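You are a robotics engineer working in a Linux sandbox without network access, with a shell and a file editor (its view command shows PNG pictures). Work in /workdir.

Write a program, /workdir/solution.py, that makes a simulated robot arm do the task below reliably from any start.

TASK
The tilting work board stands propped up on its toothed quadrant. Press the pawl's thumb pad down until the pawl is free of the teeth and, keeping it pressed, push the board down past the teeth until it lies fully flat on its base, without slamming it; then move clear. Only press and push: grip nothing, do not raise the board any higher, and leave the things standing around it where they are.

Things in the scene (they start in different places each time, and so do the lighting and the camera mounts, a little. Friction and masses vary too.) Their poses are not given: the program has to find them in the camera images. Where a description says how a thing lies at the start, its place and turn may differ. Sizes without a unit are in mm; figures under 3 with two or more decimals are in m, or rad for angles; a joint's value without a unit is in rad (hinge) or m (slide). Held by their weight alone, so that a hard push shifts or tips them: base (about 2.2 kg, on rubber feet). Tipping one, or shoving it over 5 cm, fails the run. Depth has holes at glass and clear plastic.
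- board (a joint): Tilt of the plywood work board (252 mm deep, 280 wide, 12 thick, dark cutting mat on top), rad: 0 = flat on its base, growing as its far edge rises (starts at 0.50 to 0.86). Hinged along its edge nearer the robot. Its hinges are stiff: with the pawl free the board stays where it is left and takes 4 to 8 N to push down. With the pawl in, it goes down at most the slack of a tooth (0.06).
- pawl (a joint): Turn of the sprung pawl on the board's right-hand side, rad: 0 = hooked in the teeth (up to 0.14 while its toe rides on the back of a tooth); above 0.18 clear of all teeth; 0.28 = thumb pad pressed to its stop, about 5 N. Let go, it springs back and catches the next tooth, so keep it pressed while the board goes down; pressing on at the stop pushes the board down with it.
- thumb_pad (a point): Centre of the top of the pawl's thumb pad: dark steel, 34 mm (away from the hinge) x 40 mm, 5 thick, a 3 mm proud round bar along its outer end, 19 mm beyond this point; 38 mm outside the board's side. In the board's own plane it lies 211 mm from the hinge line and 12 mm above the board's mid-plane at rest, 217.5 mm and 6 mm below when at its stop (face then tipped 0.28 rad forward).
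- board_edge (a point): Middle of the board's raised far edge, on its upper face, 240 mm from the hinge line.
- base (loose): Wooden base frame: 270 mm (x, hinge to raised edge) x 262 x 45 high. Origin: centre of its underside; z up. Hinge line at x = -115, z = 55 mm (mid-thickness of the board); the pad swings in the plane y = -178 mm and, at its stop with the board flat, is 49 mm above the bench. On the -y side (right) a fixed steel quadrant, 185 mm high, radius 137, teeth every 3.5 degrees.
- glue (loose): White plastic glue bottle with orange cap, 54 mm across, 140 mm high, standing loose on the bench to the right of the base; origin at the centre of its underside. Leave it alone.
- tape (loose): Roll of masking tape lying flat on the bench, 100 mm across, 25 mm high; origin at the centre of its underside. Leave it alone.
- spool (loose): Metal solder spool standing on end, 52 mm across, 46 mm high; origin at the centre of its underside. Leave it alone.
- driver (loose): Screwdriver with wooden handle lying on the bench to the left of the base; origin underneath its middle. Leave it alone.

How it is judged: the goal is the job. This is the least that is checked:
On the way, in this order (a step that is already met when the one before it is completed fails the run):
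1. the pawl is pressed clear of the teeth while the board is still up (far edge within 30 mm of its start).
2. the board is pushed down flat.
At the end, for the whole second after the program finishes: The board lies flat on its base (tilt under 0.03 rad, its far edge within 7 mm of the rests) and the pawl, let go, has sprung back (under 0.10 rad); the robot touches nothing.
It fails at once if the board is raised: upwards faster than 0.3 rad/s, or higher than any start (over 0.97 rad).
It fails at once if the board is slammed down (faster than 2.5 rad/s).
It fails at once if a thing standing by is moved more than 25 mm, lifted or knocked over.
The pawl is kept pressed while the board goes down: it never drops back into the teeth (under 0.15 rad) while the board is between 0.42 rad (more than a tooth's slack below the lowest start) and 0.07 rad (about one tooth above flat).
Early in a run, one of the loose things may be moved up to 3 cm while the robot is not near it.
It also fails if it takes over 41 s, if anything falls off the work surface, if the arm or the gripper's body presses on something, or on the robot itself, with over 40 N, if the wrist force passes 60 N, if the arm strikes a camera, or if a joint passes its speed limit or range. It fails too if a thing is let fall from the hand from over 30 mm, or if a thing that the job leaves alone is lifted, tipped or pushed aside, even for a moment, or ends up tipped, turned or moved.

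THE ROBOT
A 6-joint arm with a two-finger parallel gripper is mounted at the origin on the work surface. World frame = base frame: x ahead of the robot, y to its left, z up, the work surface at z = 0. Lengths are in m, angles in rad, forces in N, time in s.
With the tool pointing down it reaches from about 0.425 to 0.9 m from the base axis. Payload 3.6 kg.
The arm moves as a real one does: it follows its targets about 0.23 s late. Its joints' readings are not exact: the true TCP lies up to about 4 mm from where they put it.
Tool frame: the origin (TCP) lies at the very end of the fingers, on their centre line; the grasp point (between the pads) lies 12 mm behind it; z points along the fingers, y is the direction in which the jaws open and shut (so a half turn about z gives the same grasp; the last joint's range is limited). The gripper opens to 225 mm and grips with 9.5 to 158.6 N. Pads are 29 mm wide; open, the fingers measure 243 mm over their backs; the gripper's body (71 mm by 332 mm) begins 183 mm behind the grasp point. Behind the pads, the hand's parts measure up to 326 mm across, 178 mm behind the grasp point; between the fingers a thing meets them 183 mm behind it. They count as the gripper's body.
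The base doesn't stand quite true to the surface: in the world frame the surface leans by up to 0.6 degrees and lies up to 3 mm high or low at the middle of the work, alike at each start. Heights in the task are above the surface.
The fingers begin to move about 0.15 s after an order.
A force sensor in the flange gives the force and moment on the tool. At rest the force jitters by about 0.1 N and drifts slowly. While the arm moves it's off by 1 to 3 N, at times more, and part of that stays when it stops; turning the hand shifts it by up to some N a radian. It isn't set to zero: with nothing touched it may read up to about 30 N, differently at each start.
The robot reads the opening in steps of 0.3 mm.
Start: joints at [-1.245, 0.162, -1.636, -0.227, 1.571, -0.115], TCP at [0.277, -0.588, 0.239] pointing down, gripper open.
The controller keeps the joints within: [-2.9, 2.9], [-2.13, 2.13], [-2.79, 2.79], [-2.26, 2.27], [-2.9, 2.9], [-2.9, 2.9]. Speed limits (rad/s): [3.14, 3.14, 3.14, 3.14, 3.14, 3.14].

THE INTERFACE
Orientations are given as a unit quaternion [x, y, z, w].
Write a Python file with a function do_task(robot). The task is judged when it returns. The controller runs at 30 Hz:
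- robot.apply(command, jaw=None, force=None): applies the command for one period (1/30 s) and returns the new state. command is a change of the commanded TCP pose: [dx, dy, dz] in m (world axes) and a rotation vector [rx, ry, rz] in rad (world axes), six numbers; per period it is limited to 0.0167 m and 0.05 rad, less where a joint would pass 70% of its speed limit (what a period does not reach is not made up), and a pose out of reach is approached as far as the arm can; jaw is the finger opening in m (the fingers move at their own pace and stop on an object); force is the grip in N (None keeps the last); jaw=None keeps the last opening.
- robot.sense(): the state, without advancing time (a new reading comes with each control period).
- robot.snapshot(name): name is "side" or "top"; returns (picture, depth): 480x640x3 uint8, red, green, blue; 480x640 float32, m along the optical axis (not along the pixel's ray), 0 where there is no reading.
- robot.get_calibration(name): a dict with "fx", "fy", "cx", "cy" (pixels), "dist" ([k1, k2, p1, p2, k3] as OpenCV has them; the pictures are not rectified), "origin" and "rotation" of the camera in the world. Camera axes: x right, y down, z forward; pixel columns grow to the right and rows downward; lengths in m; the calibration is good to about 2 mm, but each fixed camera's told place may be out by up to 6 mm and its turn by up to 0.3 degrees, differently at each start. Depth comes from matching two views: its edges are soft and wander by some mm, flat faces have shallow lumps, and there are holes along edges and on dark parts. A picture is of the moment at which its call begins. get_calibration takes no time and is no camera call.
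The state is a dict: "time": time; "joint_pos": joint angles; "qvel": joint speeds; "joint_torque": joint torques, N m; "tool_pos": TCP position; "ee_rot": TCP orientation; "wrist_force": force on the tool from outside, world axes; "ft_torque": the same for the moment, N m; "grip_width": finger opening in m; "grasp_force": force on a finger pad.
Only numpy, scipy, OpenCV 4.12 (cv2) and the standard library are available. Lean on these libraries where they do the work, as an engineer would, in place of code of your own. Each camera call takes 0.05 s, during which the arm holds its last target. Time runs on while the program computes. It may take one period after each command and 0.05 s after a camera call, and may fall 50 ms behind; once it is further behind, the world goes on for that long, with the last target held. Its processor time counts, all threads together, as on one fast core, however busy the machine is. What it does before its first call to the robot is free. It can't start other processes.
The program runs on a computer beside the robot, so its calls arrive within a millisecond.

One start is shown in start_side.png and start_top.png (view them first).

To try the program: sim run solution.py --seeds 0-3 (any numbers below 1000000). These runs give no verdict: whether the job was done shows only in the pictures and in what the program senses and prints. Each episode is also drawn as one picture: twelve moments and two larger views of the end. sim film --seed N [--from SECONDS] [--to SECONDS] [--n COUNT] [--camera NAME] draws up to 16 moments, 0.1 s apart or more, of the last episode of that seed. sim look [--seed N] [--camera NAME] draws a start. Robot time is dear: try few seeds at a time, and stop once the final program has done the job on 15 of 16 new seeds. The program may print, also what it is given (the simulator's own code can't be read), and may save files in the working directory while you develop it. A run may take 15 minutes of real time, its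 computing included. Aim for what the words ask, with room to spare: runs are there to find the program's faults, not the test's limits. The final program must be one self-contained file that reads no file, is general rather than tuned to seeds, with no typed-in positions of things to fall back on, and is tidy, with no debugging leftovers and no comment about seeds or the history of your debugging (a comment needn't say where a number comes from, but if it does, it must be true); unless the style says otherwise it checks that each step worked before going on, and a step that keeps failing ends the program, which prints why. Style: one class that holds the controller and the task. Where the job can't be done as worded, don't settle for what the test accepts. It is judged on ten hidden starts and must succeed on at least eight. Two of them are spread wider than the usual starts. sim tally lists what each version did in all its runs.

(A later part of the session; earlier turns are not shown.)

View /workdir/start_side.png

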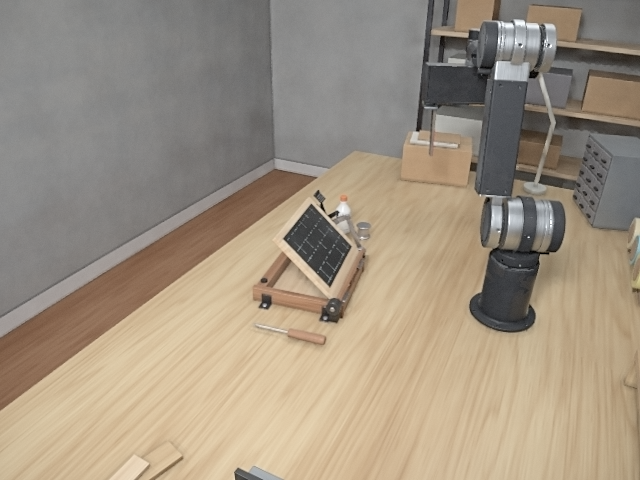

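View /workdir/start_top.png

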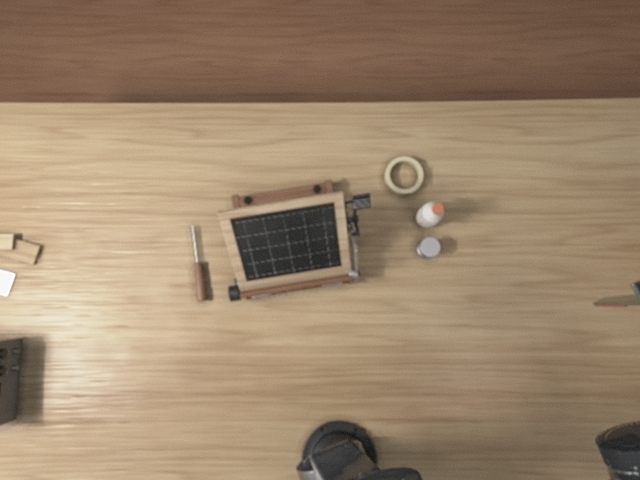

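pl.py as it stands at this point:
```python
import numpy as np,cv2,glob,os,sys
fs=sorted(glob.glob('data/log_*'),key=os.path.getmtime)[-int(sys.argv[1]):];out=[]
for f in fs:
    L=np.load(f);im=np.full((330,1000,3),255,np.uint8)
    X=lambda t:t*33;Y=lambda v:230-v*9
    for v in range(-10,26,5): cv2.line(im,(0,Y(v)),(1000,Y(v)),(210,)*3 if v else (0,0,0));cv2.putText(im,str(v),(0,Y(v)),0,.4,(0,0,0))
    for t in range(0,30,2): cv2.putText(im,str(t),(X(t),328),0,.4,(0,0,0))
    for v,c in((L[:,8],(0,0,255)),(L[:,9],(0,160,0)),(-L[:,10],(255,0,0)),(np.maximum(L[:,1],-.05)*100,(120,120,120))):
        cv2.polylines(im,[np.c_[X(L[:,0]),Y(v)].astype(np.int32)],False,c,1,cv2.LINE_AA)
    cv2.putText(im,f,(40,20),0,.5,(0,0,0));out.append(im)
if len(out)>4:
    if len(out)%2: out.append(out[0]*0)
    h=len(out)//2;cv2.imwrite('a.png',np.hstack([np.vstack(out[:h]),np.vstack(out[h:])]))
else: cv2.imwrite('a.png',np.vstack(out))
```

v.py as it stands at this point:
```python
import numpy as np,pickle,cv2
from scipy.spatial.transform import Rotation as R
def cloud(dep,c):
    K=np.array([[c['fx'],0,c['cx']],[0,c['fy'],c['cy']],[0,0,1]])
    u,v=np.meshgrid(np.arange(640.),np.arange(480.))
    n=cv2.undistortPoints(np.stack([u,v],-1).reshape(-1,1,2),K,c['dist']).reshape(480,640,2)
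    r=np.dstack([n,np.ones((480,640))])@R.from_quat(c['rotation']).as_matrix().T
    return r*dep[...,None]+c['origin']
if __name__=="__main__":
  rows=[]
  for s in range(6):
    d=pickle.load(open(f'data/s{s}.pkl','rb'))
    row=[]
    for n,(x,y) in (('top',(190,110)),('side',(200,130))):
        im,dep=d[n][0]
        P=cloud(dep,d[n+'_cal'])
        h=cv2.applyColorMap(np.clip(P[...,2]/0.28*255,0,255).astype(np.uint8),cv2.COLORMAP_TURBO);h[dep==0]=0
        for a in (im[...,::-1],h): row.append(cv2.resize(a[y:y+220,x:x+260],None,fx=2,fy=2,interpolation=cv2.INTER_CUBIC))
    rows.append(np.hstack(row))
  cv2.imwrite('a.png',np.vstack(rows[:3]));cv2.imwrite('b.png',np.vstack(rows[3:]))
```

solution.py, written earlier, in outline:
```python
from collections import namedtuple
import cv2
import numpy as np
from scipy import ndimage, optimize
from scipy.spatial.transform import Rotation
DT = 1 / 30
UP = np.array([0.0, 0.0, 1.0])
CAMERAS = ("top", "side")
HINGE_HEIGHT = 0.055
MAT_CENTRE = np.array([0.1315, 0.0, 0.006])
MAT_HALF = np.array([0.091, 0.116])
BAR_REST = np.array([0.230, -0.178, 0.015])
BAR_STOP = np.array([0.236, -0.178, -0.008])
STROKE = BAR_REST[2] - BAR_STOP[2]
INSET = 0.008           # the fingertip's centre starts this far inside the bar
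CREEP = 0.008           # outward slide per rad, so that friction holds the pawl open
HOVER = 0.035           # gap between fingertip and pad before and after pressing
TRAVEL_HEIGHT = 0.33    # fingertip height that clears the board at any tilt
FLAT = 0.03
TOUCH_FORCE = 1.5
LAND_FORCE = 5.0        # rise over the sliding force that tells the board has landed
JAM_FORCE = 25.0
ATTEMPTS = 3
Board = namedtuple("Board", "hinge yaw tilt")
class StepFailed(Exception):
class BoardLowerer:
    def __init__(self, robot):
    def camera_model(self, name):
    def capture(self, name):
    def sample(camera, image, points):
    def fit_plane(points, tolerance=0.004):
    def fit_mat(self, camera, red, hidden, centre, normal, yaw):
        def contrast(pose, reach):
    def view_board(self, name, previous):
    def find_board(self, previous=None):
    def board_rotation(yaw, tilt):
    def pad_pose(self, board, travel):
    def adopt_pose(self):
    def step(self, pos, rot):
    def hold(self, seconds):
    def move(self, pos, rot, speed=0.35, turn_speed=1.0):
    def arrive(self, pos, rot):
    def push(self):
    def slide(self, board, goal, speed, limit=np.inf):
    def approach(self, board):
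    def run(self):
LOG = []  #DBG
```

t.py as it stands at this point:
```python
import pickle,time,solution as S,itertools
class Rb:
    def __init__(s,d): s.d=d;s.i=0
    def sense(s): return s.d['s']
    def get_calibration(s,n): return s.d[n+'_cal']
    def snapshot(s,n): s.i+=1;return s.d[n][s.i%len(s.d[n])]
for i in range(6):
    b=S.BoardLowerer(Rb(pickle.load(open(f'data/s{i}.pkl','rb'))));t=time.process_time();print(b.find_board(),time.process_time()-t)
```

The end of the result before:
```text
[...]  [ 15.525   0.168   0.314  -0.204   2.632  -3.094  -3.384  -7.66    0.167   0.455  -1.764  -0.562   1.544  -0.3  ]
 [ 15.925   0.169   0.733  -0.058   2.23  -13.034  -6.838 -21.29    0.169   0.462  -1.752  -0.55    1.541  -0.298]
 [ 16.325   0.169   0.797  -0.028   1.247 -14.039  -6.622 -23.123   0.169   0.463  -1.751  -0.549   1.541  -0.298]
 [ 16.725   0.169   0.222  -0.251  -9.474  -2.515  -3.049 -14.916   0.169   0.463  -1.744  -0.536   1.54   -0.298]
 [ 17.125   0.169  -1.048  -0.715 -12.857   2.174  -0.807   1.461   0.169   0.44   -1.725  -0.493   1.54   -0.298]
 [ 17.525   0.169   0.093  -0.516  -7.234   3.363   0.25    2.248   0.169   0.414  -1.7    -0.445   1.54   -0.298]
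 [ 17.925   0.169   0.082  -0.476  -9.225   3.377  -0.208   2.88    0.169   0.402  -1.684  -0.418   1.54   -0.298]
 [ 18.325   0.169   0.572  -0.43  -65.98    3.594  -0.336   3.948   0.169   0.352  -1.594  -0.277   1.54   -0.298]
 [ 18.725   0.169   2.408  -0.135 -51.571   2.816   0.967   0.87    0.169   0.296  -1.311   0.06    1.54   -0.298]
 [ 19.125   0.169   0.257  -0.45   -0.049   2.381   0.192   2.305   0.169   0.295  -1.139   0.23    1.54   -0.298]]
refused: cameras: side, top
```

```bash
cd /workdir; cat > mkdbg.py <<'E'
s=open('solution.py').read()
s+='''
import pickle
class Spy(BoardLowerer):
    F=[];L=[];n=0;board=None
    def pad_pose(self,board,travel):
        self.board=board;return super().pad_pose(board,travel)
    def step(self,pos,rot):
        super().step(pos,rot);self.n+=1;tr=getattr(self,"travel",-1)
        self.L.append(np.r_[self.state["time"], tr, pos, self.state["tool_pos"], rot.inv().apply(self.state["wrist_force"] - self.zero), self.state["joint_pos"]])
        if EVERY and tr>-.034 and self.n%EVERY==0 and self.pos[2]<.27:
            self.F.append((self.state,tr,self.robot.snapshot("side")))
def do_task(robot):
    b=Spy(robot);b.F=[];b.L=[]
    try: b.run()
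    except StepFailed as e: print("FAILED",e)
    k=int(abs(robot.get_calibration("top")["origin"][0]) * 1e7);print(k)
    np.save("data/log_%08d.npy"%k,b.L)
    pickle.dump((b.F,tuple(b.board),robot.get_calibration("side")),open("data/fr_%08d.pkl"%k,"wb"))
EVERY=15
'''
open('dbg.py','w').write(s)
E
python3 mkdbg.py; sim run dbg.py --seeds 2-3 | grep -v "^      "
cat > fr.py <<'E'
import pickle,glob,os,sys,cv2,numpy as np
from scipy.spatial.transform import Rotation as R
import solution as S
def proj(p,c):
    K=np.array([[c['fx'],0,c['cx']],[0,c['fy'],c['cy']],[0,0,1]])
    q=R.from_quat(c['rotation']).inv().apply(p.reshape(-1,3)-c['origin'])
    return cv2.projectPoints(q,np.zeros(3),np.zeros(3),K,c['dist'])[0].reshape(p.shape[:-1]+(2,)).astype(np.float32)
f=sorted(glob.glob('data/fr_*'),key=os.path.getmtime)[-int(sys.argv[1])]
F,b,c=pickle.load(open(f,'rb'));T=[]
for st,tr,(im,dep) in F[:24]:
    p=proj(st['tool_pos'][None],c)[0]
    t=cv2.resize(cv2.getRectSubPix(im[...,::-1].copy(),(61,61),tuple(map(float,p.round()))),None,fx=5.5,fy=5.5,interpolation=cv2.INTER_CUBIC)
    t=(255*(t/255)**.65).astype(np.uint8)
    cv2.putText(t,'%.1f %.3f'%(st['time'],tr),(5,15),0,.5,(255,0,0));cv2.circle(t,(168,168),2,(0,0,255));T.append(t)
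while len(T)%6:T.append(T[0]*0)
cv2.imwrite('b.png',np.vstack([np.hstack(T[i:i+6]) for i in range(0,len(T),6)]));print(f)
E
python3 fr.py 1; python3 pl.py 2
```

View /workdir/b.png

View /workdir/a.png

```text
seed 2: ran (21.98 s, 0.5 s of it while the program computed)
  peaks (forces smoothed over 0.04 s; joint_speed as a share of its limit): {'wrist_N': 25.92, 'joint_speed': 0.3}
  printed:
    VIEW top [0.534  0.09   0.0574] -0.062 0.718 1.0 0.0558
    VIEW side [0.537  0.0936 0.0538] -0.061 0.712 1.0 0.0563
    VIEW top [0.5339 0.0894 0.0577] -0.064 0.715 0.63 0.0561
    VIEW side [0.5366 0.0937 0.0541] -0.061 0.708 1.0 0.0566
    Board(hinge=array([0.53537922, 0.09176458, 0.055     ]), yaw=np.float64(-0.06254905329832887), tilt=np.float64(0.7111825448491005)) {'time': 6.675, 'joint_pos': array([-0.32060929,  0.03381478, -2.24868519, -1.1680529 ,  1.6865607 ,
    flat 0.1908390805843877
    VIEW top [0.5349 0.0901 0.0598] -0.062 0.002 1.0 0.0583
    VIEW side [0.5376 0.0956 0.056 ] -0.066 -0.007 1.0 0.0586
    Board(hinge=array([0.53585645, 0.09200565, 0.055     ]), yaw=np.float64(-0.06366337743723156), tilt=np.float64(-0.001252187135462473))
    3523255
seed 3: ran (20.87 s, 0.55 s of it while the program computed)
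  peaks (forces smoothed over 0.04 s; joint_speed as a share of its limit): {'wrist_N': 28.65, 'joint_speed': 0.27}
  printed:
    VIEW top [0.4352 0.0354 0.0621] 0.248 0.538 1.0 0.0554
    VIEW side [0.4355 0.0392 0.0582] 0.243 0.548 1.0 0.0545
    VIEW top [0.4353 0.0347 0.062 ] 0.245 0.538 0.69 0.0551
    VIEW side [0.4355 0.0394 0.0582] 0.244 0.547 1.0 0.0547
    Board(hinge=array([0.43538254, 0.03681311, 0.055     ]), yaw=np.float64(0.24458918647795827), tilt=np.float64(0.5420538893042194)) {'time': 6.8583, 'joint_pos': array([-0.37635745,  0.02711433, -2.13188694, -0.86303537,  1.76319559,
    flat 0.15092471787579576
    VIEW top [0.4358 0.0355 0.064 ] 0.247 0.002 1.0 0.0572
    VIEW side [0.4351 0.0407 0.0603] 0.239 0.007 1.0 0.0569
    Board(hinge=array([0.43558087, 0.03731558, 0.055     ]), yaw=np.float64(0.24417357141360127), tilt=np.float64(0.0038418020188525645))
    3653497
seed 2 drawn, picture: /workdir/pics/film_10_2.png
seed 3 drawn, picture: /workdir/pics/film_10_3.png
2 run
data/fr_03523255.pkl
```

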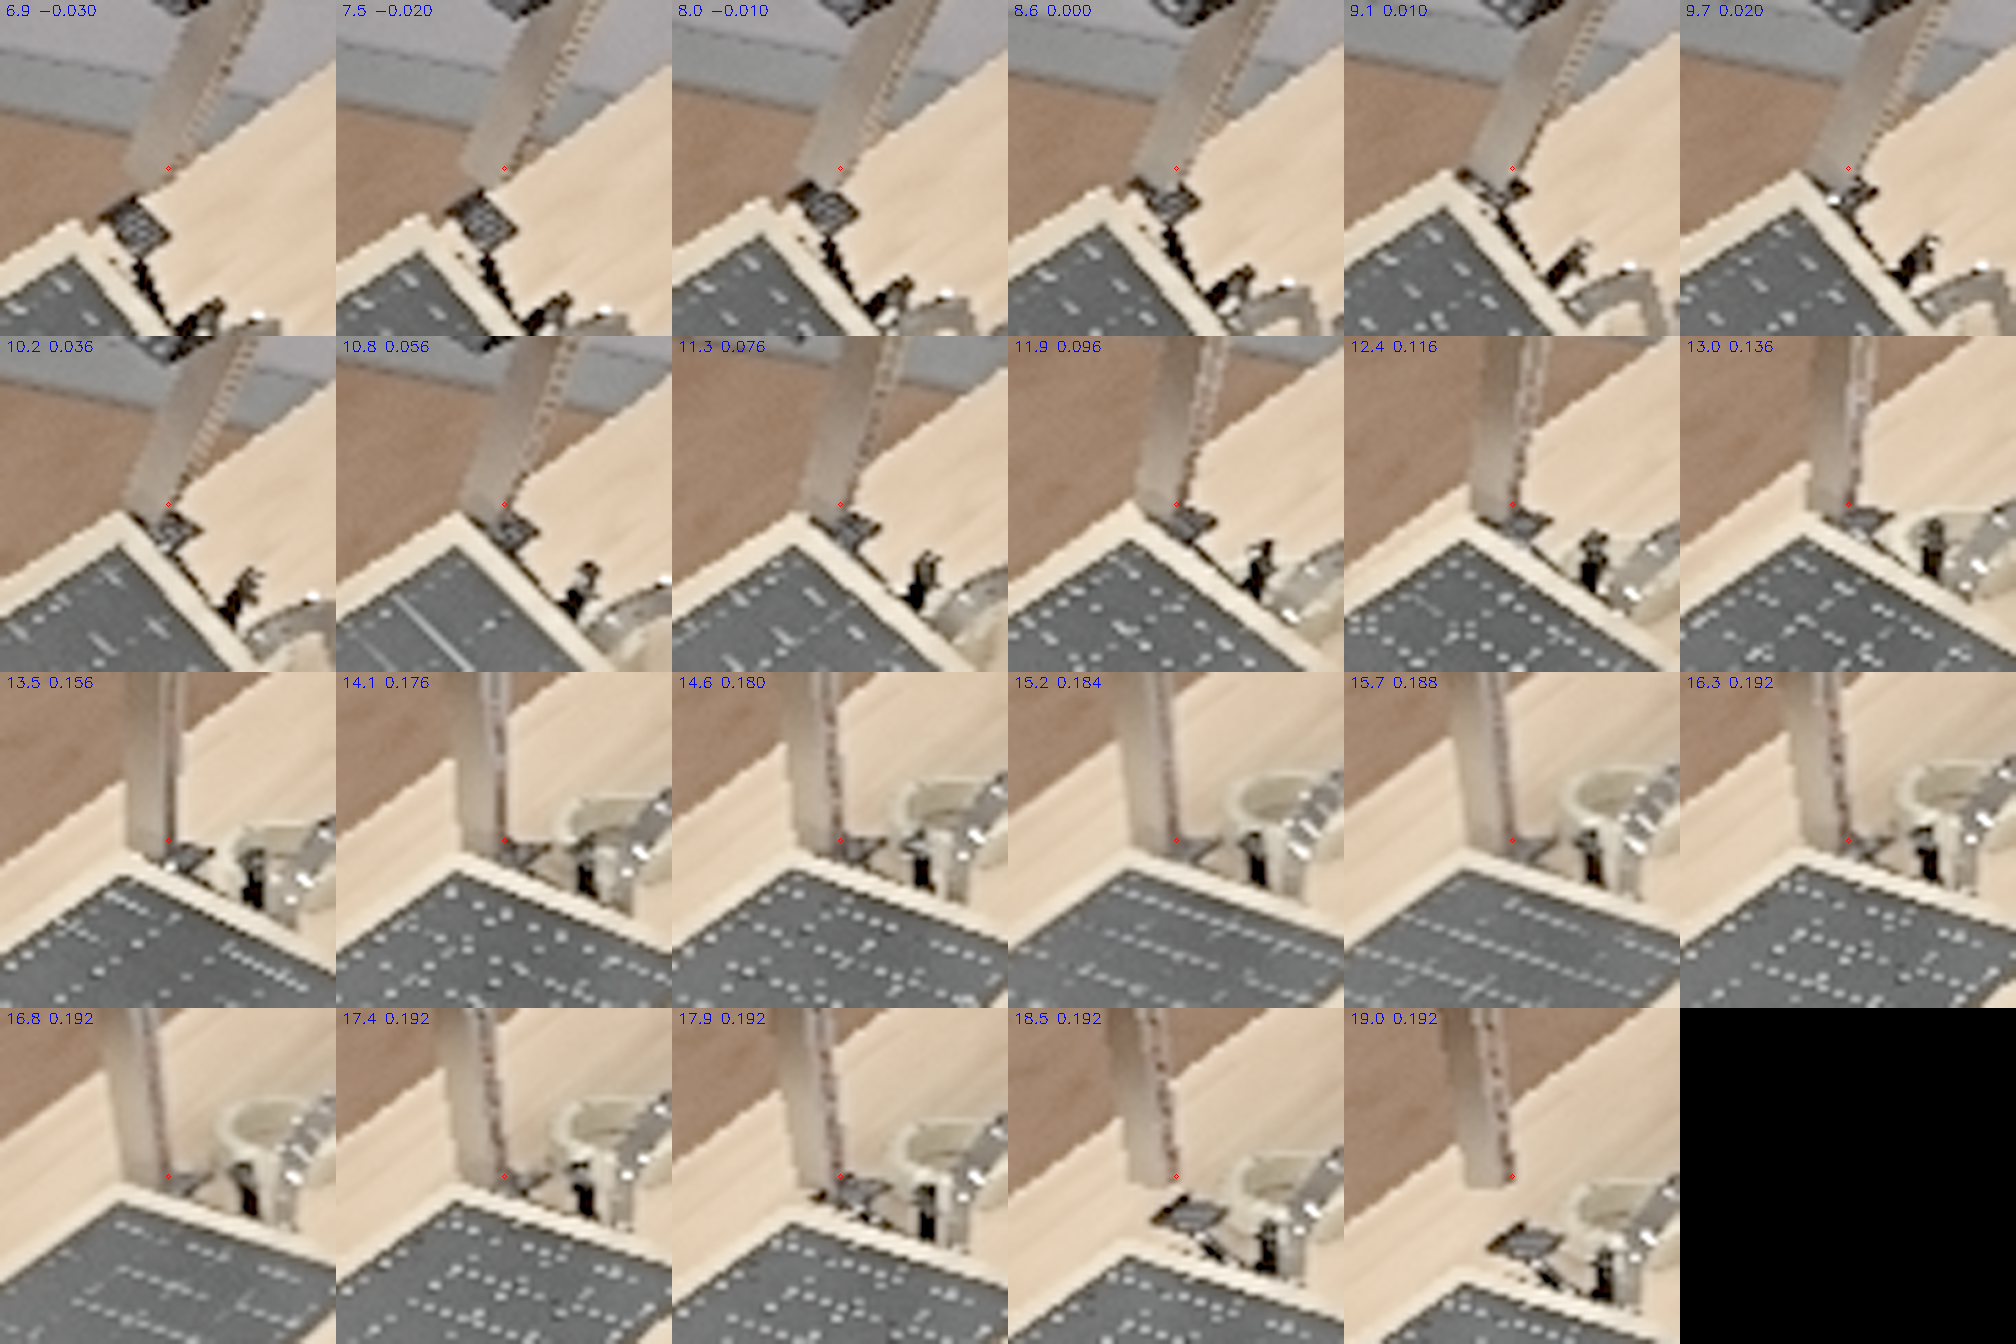

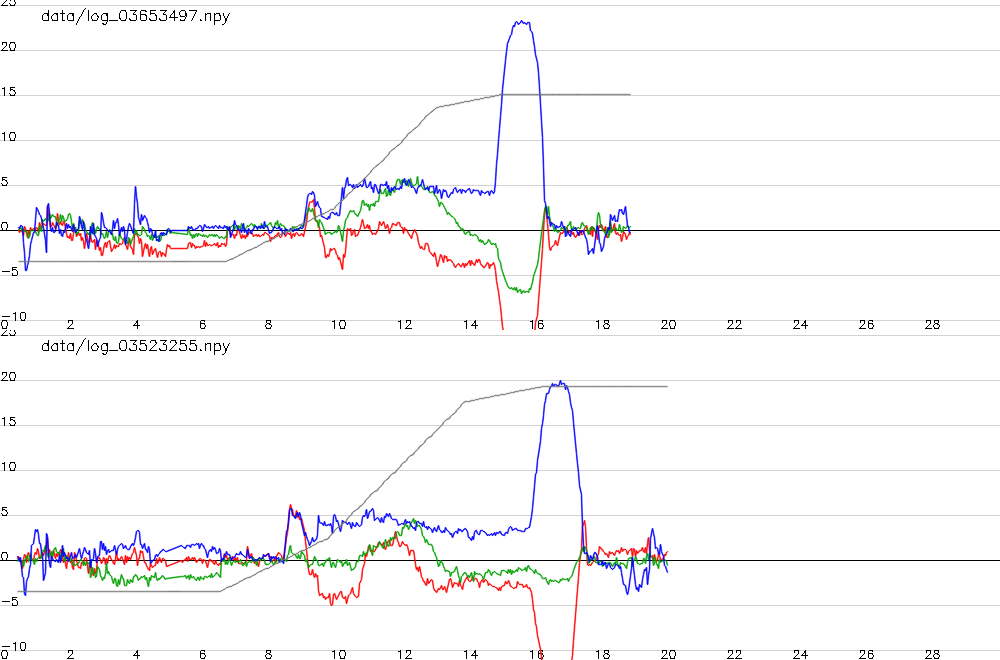

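```bash
cd /workdir; cat > an.py <<'E'
import pickle,glob,os,sys,cv2,numpy as np,io,contextlib
from scipy.spatial.transform import Rotation as R
import solution as S
np.set_printoptions(precision=2,suppress=True,linewidth=220)
rows=[]
for f in sorted(glob.glob('data/fr_*'),key=os.path.getmtime)[-int(sys.argv[1]):]:
    F,b,c=pickle.load(open(f,'rb'))
    class Rb:
        i=0
        def sense(s): return F[0][0]
        def get_calibration(s,n): return c
        def snapshot(s,n): s.i+=1;return F[s.i%2][2]
    B=S.BoardLowerer(Rb());cam=B.cameras['side']
    with contextlib.redirect_stdout(io.StringIO()): v,_=B.view_board('side',S.Board(*b))
    o=np.repeat([[1,0],[-1,0],[0,1],[0,-1]],60,0);al=np.tile(np.linspace(-.9,.9,60),4)[:,None]*o[:,::-1]
    E=np.c_[(o+al)*S.MAT_HALF,np.zeros(240)]+S.MAT_CENTRE;O=np.c_[o,np.zeros(240)]*.003
    res=[];T=[]
    for st,tr,(im,dep) in F:
        red=cv2.GaussianBlur(im[...,0].astype(float),(0,0),.8)
        def sc(t):
            r=B.board_rotation(v.yaw,t);return (B.sample(cam,red,v.hinge+r.apply(E+O))-B.sample(cam,red,v.hinge+r.apply(E-O))).sum()
        t=max(np.arange(-.04,.95,.01),key=sc);t=max(t+np.arange(-.01,.01,.0005),key=sc)
        r=B.board_rotation(v.yaw,t);q=r.inv().apply(st['tool_pos']-b[0])*1e3
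        res.append([tr*1e3,t,*q])
        U,W=np.meshgrid(np.arange(270,170,-.4),np.arange(50,-30,-.4))
        P=v.hinge+r.apply(np.c_[U.ravel(),np.full(U.size,-178),W.ravel()]/1e3)
        a=np.dstack([B.sample(cam,im[...,k].astype(float),P).reshape(U.shape) for k in(2,1,0)])
        a=(255*(a/a.max())**.8).astype(np.uint8);px=lambda u,w:(int((270-u)/.4),int((50-w)/.4))
        cv2.line(a,px(194,12),px(230,12),(0,200,0));cv2.line(a,px(201.2,-1.3),px(235.8,-11.2),(0,0,255));cv2.circle(a,px(q[0],q[2]),2,(255,0,0))
        cv2.putText(a,'%.0f %.2f'%(tr*1e3,t),(3,12),0,.45,(255,0,0));T.append(a)
    res=np.array(res);k=np.where(res[:,0]>-12)[0];print(f);print(res[k].T.round(2)[:2]);print(res[k].T.round(1)[[2,4]])
    last=res[:,0].argmax();i0=np.where(res[:,0]>28)[0][0];i1=np.where(res[:,1]<.07)[0][0]
    rows.append(np.hstack([T[i] for i in [k[0],*np.linspace(i0,i1,5).astype(int),last,-1]]))
cv2.imwrite('b.png',np.vstack(rows))
E
python3 an.py 2
```

View /workdir/b.png

```text
data/fr_03653497.pkl
[[ -2.33   7.67  17.67  31.    51.    71.    91.   111.   131.   138.86 142.86 146.86 150.86 150.86 150.86 150.86 150.86 150.86]
 [  0.55   0.55   0.55   0.55   0.48   0.4    0.31   0.22   0.13   0.07   0.05   0.03   0.03   0.03   0.03   0.03   0.03   0.03]]
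[[224.1 223.1 222.2 229.  230.7 230.7 230.6 230.6 231.  231.7 232.  232.1 232.6 232.8 232.4 232.1 233.3 233.8]
 [ 21.5  11.5   0.2  -8.3  -9.7 -10.  -10.4 -10.2  -9.8  -9.6  -9.6  -9.4 -10.7 -11.7 -10.9   9.4  31.6  57.8]]
data/fr_03523255.pkl
[[ -9.67   0.33  10.33  20.33  36.33  56.33  76.33  96.33 116.33 136.33 156.33 175.84 179.84 183.84 187.84 191.84 192.37 192.37 192.37 192.37 192.37]
 [  0.72   0.72   0.72   0.72   0.68   0.6    0.52   0.43   0.35   0.27   0.18   0.1    0.06   0.04   0.02   0.02   0.02   0.02   0.02   0.02   0.02]]
[[226.3 223.6 219.8 225.3 231.4 232.  231.5 231.1 230.9 231.3 232.3 233.  233.3 233.4 233.5 233.8 234.2 233.9 232.6 234.1 234. ]
 [ 29.3  19.6   9.2   0.   -2.1  -3.2  -4.1  -5.1  -5.9  -6.8  -7.3  -7.9  -8.3  -8.1  -8.2  -9.6 -10.8 -10.3   5.2  30.1  48.6]]
```

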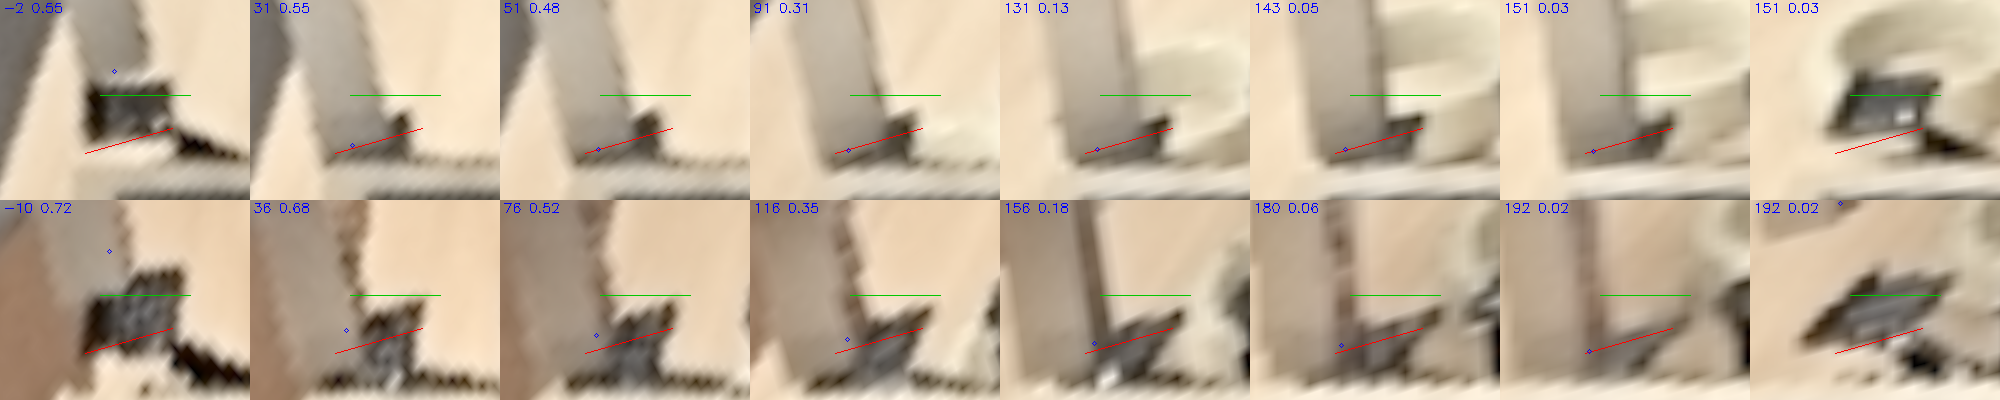

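```bash
cd /workdir; cat > fi.py <<'E'
import pickle,glob,os,sys,cv2,numpy as np
from v import *
rows=[]
for f in sorted(glob.glob('data/fr_*'),key=os.path.getmtime)[-int(sys.argv[1]):]:
    F,b,c=pickle.load(open(f,'rb'));row=[]
    for st,tr,(im,dep) in (F[0],F[1],F[-1]):
        P=cloud(dep,c);q=R.from_quat(st['ee_rot']).inv().apply(P.reshape(-1,3)-st['tool_pos']).reshape(P.shape)*1e3
        m=(dep>0)&(abs(q[...,0])<45)&(abs(q[...,1])<45)&(q[...,2]<15)&(q[...,2]>-150)
        v,u=[int(a.mean()) for a in np.nonzero(m)]
        d=cv2.applyColorMap(np.clip((dep-np.median(dep[m]))*2000+128,0,255).astype(np.uint8),cv2.COLORMAP_TURBO);d[dep==0]=0
        if not row:row.append(cv2.resize(im[v-50:v+50,u-30:u+30,::-1],None,fx=5,fy=5));row.append(cv2.resize(d[v-50:v+50,u-30:u+30],None,fx=5,fy=5,interpolation=0))
        for k,h in((0,14.5),(1,9)):
            a=np.full((500,240,3),255,np.uint8);cv2.rectangle(a,(int(120-3*h),0),(int(120+3*h),450),(0,0,255))
            for p in q[m]:cv2.circle(a,(int(120+3*p[k]),int(450+3*p[2])),1,(0,0,0))
            row.append(a)
    rows.append(np.hstack(row))
cv2.imwrite('b.png',np.vstack(rows))
E
python3 fi.py 2
```

View /workdir/b.png

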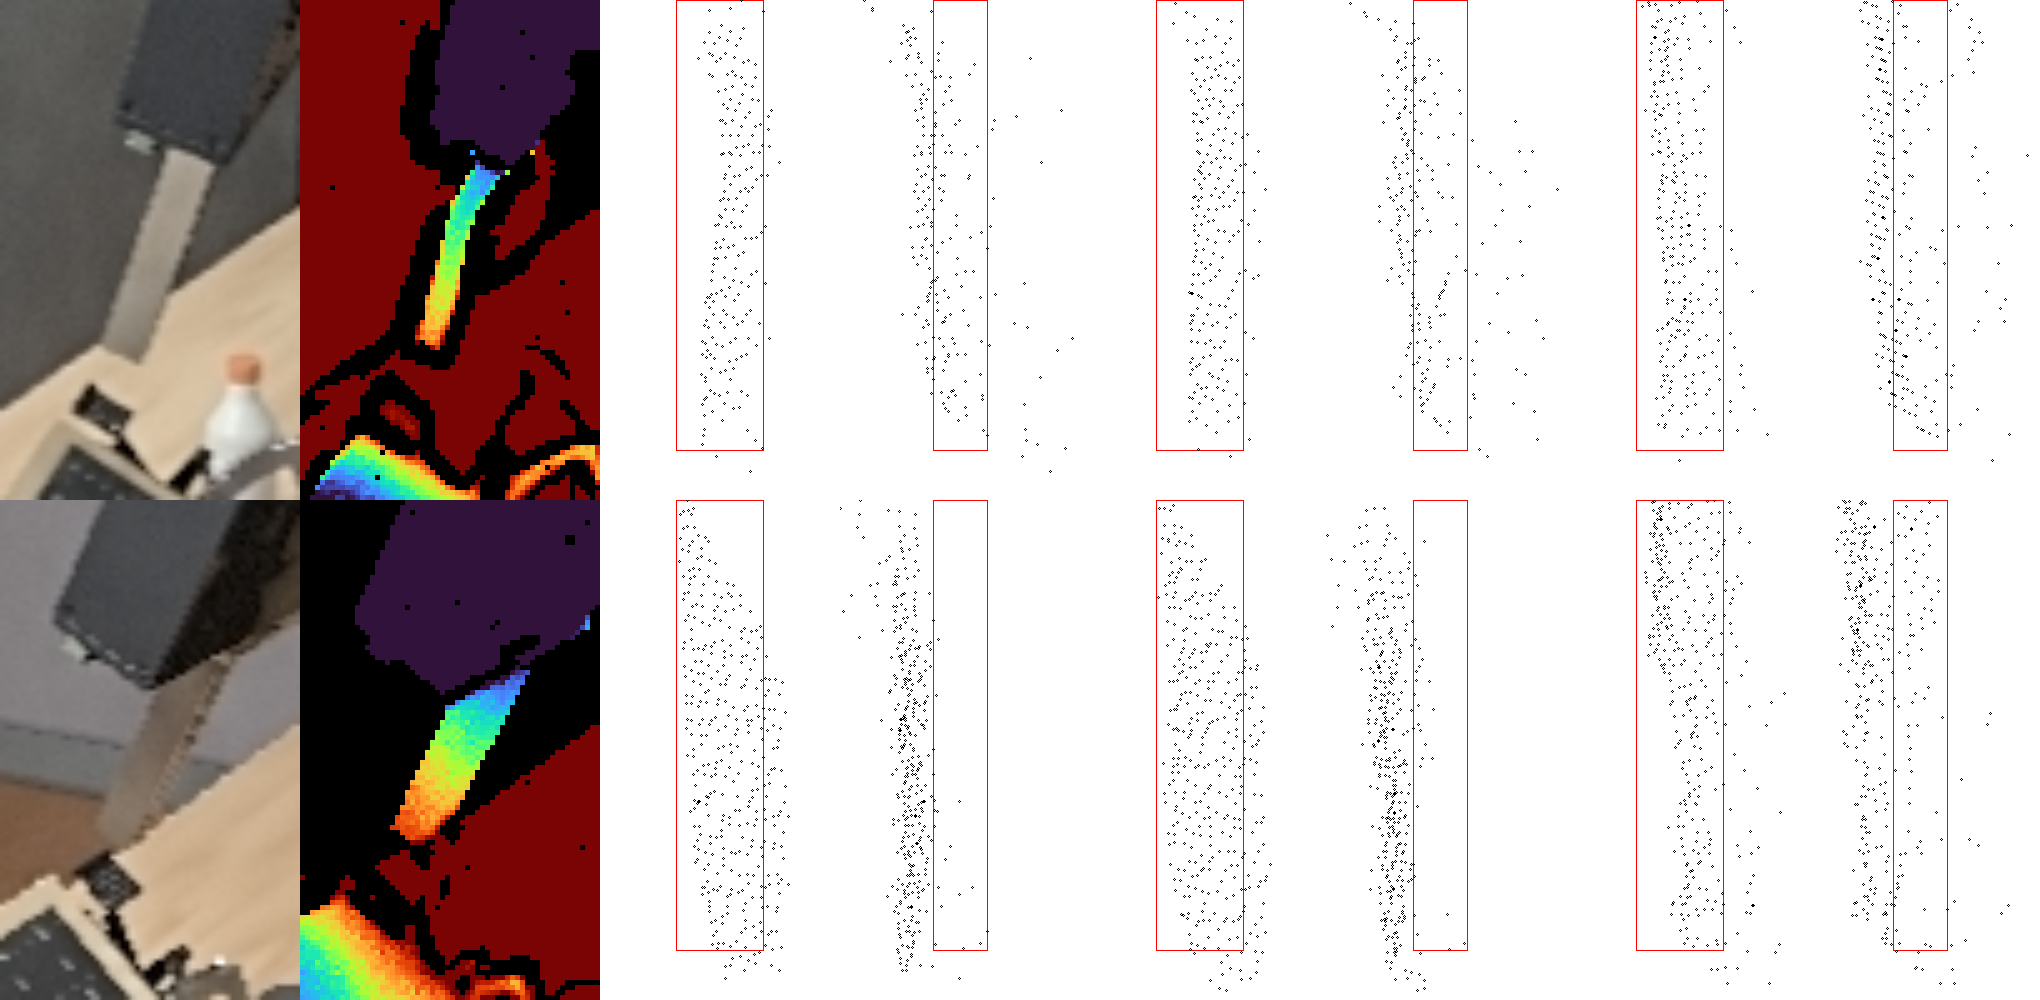

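```bash
cd /workdir; cat > kin.py <<'E'
import numpy as np,glob
from scipy.spatial.transform import Rotation as R
from scipy.optimize import least_squares
np.set_printoptions(precision=3,suppress=True,linewidth=200)
L=np.vstack([np.load(f) for f in glob.glob('data/log_*')])[::5];Q=L[:,11:];P=L[:,5:8]
def fk(q,p):
    q=np.atleast_2d(q);z=np.array([0,0,1.]);e=lambda s,a:R.from_euler(s,a[:,None])
    r1=e('z',q[:,0]);r2=r1*e('y',q[:,1]);r3=r2*e('y',-q[:,2]);r4=r3*e('y',q[:,3]);r5=r4*e('z',SG*(q[:,4]-np.pi/2))
    r6=r5*R.from_euler('y',np.pi/2)*e('z',q[:,5]+np.pi)
    return p[0]*z+r2.apply(z*p[1])+r3.apply(z*p[2])+r4.apply(z*p[3])+r6.apply(z*p[4])+r1.apply([0,p[5],0]),r6
best=[]
for SG in(1,-1):
    s=least_squares(lambda p:(fk(Q,p)[0]-P).ravel(),[.2,.4,.4,.1,.4,0]);print(SG,s.x,np.std(s.fun));best.append((s.cost,SG,s.x))
_,SG,p=min(best,key=lambda a:a[0]);print(fk([-0.30914919,-0.13547512,-2.46067959,-1.27396066,1.71153294,-0.24040785],p)[1].as_quat())
def ik(pos,rot):
    def f(q):
        a,r=fk(q,p);return np.r_[a[0]-pos,(r[0]*rot.inv()).as_rotvec()]
    s=least_squares(f,[-.2,.1,-2,-.8,1.57,0]);return s.x,round(np.sqrt(2*s.cost),3)
for rad,yaw,t,lean,h in [(r,y,.86,l,h) for r,y in((.53,-.25),(.47,-.4)) for l in(.59,.4,.25,0) for h in (-.01,.1)]+[(r,.35,0,l,h) for r in(.66,.72) for l in(-.1,0) for h in(0,.12,.28)]:
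    b=R.from_euler('ZY',[yaw,-t]);pos=np.array([rad,0,.055])+R.from_euler('z',yaw).apply([-.115,0,0])+b.apply([.228,-.178,0])+[0,0,h]
    print(rad,yaw,t,lean,h,pos,*ik(pos,R.from_euler('ZYX',[yaw,-lean,np.pi])))
E
python3 kin.py
```

```text
1 [0.28  0.429 0.345 0.241 0.388 0.075] 1.2527183716137335e-16
-1 [0.194 0.323 0.33  0.301 0.21  0.115] 0.031525172654545415
[[ 0.964 -0.015  0.265  0.004]]
0.53 -0.25 0.86 0.59 -0.01 [ 0.519 -0.181  0.218] [-0.616 -0.139 -2.726 -1.575  1.771 -0.308] 0.0
0.53 -0.25 0.86 0.59 0.1 [ 0.519 -0.181  0.328] [-0.616 -0.463 -2.458 -0.983  1.771 -0.308] 0.0
0.53 -0.25 0.86 0.4 -0.01 [ 0.519 -0.181  0.218] [-0.556 -0.243 -2.476 -1.045  1.688 -0.283] 0.0
0.53 -0.25 0.86 0.4 0.1 [ 0.519 -0.181  0.328] [-0.556 -0.398 -2.206 -0.62   1.688 -0.283] 0.0
0.53 -0.25 0.86 0.25 -0.01 [ 0.519 -0.181  0.218] [-0.519 -0.21  -2.276 -0.737  1.637 -0.261] 0.0
0.53 -0.25 0.86 0.25 0.1 [ 0.519 -0.181  0.328] [-0.519 -0.303 -2.001 -0.369  1.637 -0.261] 0.0
0.53 -0.25 0.86 0 -0.01 [ 0.519 -0.181  0.218] [-0.472 -0.059 -1.934 -0.304  1.571 -0.222] 0.0
0.53 -0.25 0.86 0 0.1 [ 0.519 -0.181  0.328] [-0.472 -0.096 -1.643  0.024  1.571 -0.222] 0.0
0.47 -0.4 0.86 0.59 -0.01 [ 0.432 -0.177  0.218] [-0.683 -0.484 -2.868 -1.384  1.727 -0.237] 0.0
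0.47 -0.4 0.86 0.59 0.1 [ 0.432 -0.177  0.328] [-0.683 -0.777 -2.542 -0.765  1.727 -0.237] 0.0
0.47 -0.4 0.86 0.4 -0.01 [ 0.432 -0.177  0.218] [-0.623 -0.531 -2.608 -0.897  1.657 -0.206] 0.0
0.47 -0.4 0.86 0.4 0.1 [ 0.432 -0.177  0.328] [-0.623 -0.648 -2.304 -0.475  1.657 -0.206] 0.0
0.47 -0.4 0.86 0.25 -0.01 [ 0.432 -0.177  0.218] [-0.59  -0.457 -2.416 -0.634  1.617 -0.184] 0.0
0.47 -0.4 0.86 0.25 0.1 [ 0.432 -0.177  0.328] [-0.59  -0.524 -2.115 -0.265  1.617 -0.184] 0.0
0.47 -0.4 0.86 0 -0.01 [ 0.432 -0.177  0.218] [-0.55  -0.267 -2.098 -0.26   1.571 -0.15 ] 0.0
0.47 -0.4 0.86 0 0.1 [ 0.432 -0.177  0.328] [-0.55  -0.293 -1.792  0.071  1.571 -0.15 ] 0.0
0.66 0.35 0 -0.1 0 [ 0.827 -0.128  0.055] [-0.219  0.791 -1.138 -0.274  1.517 -0.566] 0.0
0.66 0.35 0 -0.1 0.12 [ 0.827 -0.128  0.175] [-0.219  0.723 -0.908  0.024  1.517 -0.566] 0.0
0.66 0.35 0 -0.1 0.28 [ 0.827 -0.128  0.335] [-0.219  0.937  0.     0.716  1.517 -0.567] 0.005
0.66 0.35 0 0 0 [ 0.827 -0.128  0.055] [-0.244  0.73  -1.315 -0.474  1.571 -0.594] 0.0
0.66 0.35 0 0 0.12 [ 0.827 -0.128  0.175] [-0.244  0.633 -1.122 -0.185  1.571 -0.594] 0.0
0.66 0.35 0 0 0.28 [ 0.827 -0.128  0.335] [-0.244  0.664 -0.598  0.309  1.571 -0.594] 0.0
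0.72 0.35 0 -0.1 0 [ 0.887 -0.128  0.055] [-0.205  0.952 -0.816 -0.112  1.518 -0.552] 0.0
0.72 0.35 0 -0.1 0.12 [ 0.887 -0.128  0.175] [-0.205  0.939 -0.493  0.224  1.518 -0.552] 0.0
0.72 0.35 0 -0.1 0.28 [ 0.887 -0.128  0.335] [-0.209  0.978  0.     0.657  1.519 -0.557] 0.049
0.72 0.35 0 0 0 [ 0.887 -0.128  0.055] [-0.227  0.868 -1.043 -0.34   1.571 -0.577] 0.0
0.72 0.35 0 0 0.12 [ 0.887 -0.128  0.175] [-0.227  0.801 -0.817 -0.047  1.571 -0.577] 0.0
0.72 0.35 0 0 0.28 [ 0.887 -0.128  0.335] [-0.228  0.974  0.     0.591  1.571 -0.578] 0.013
```

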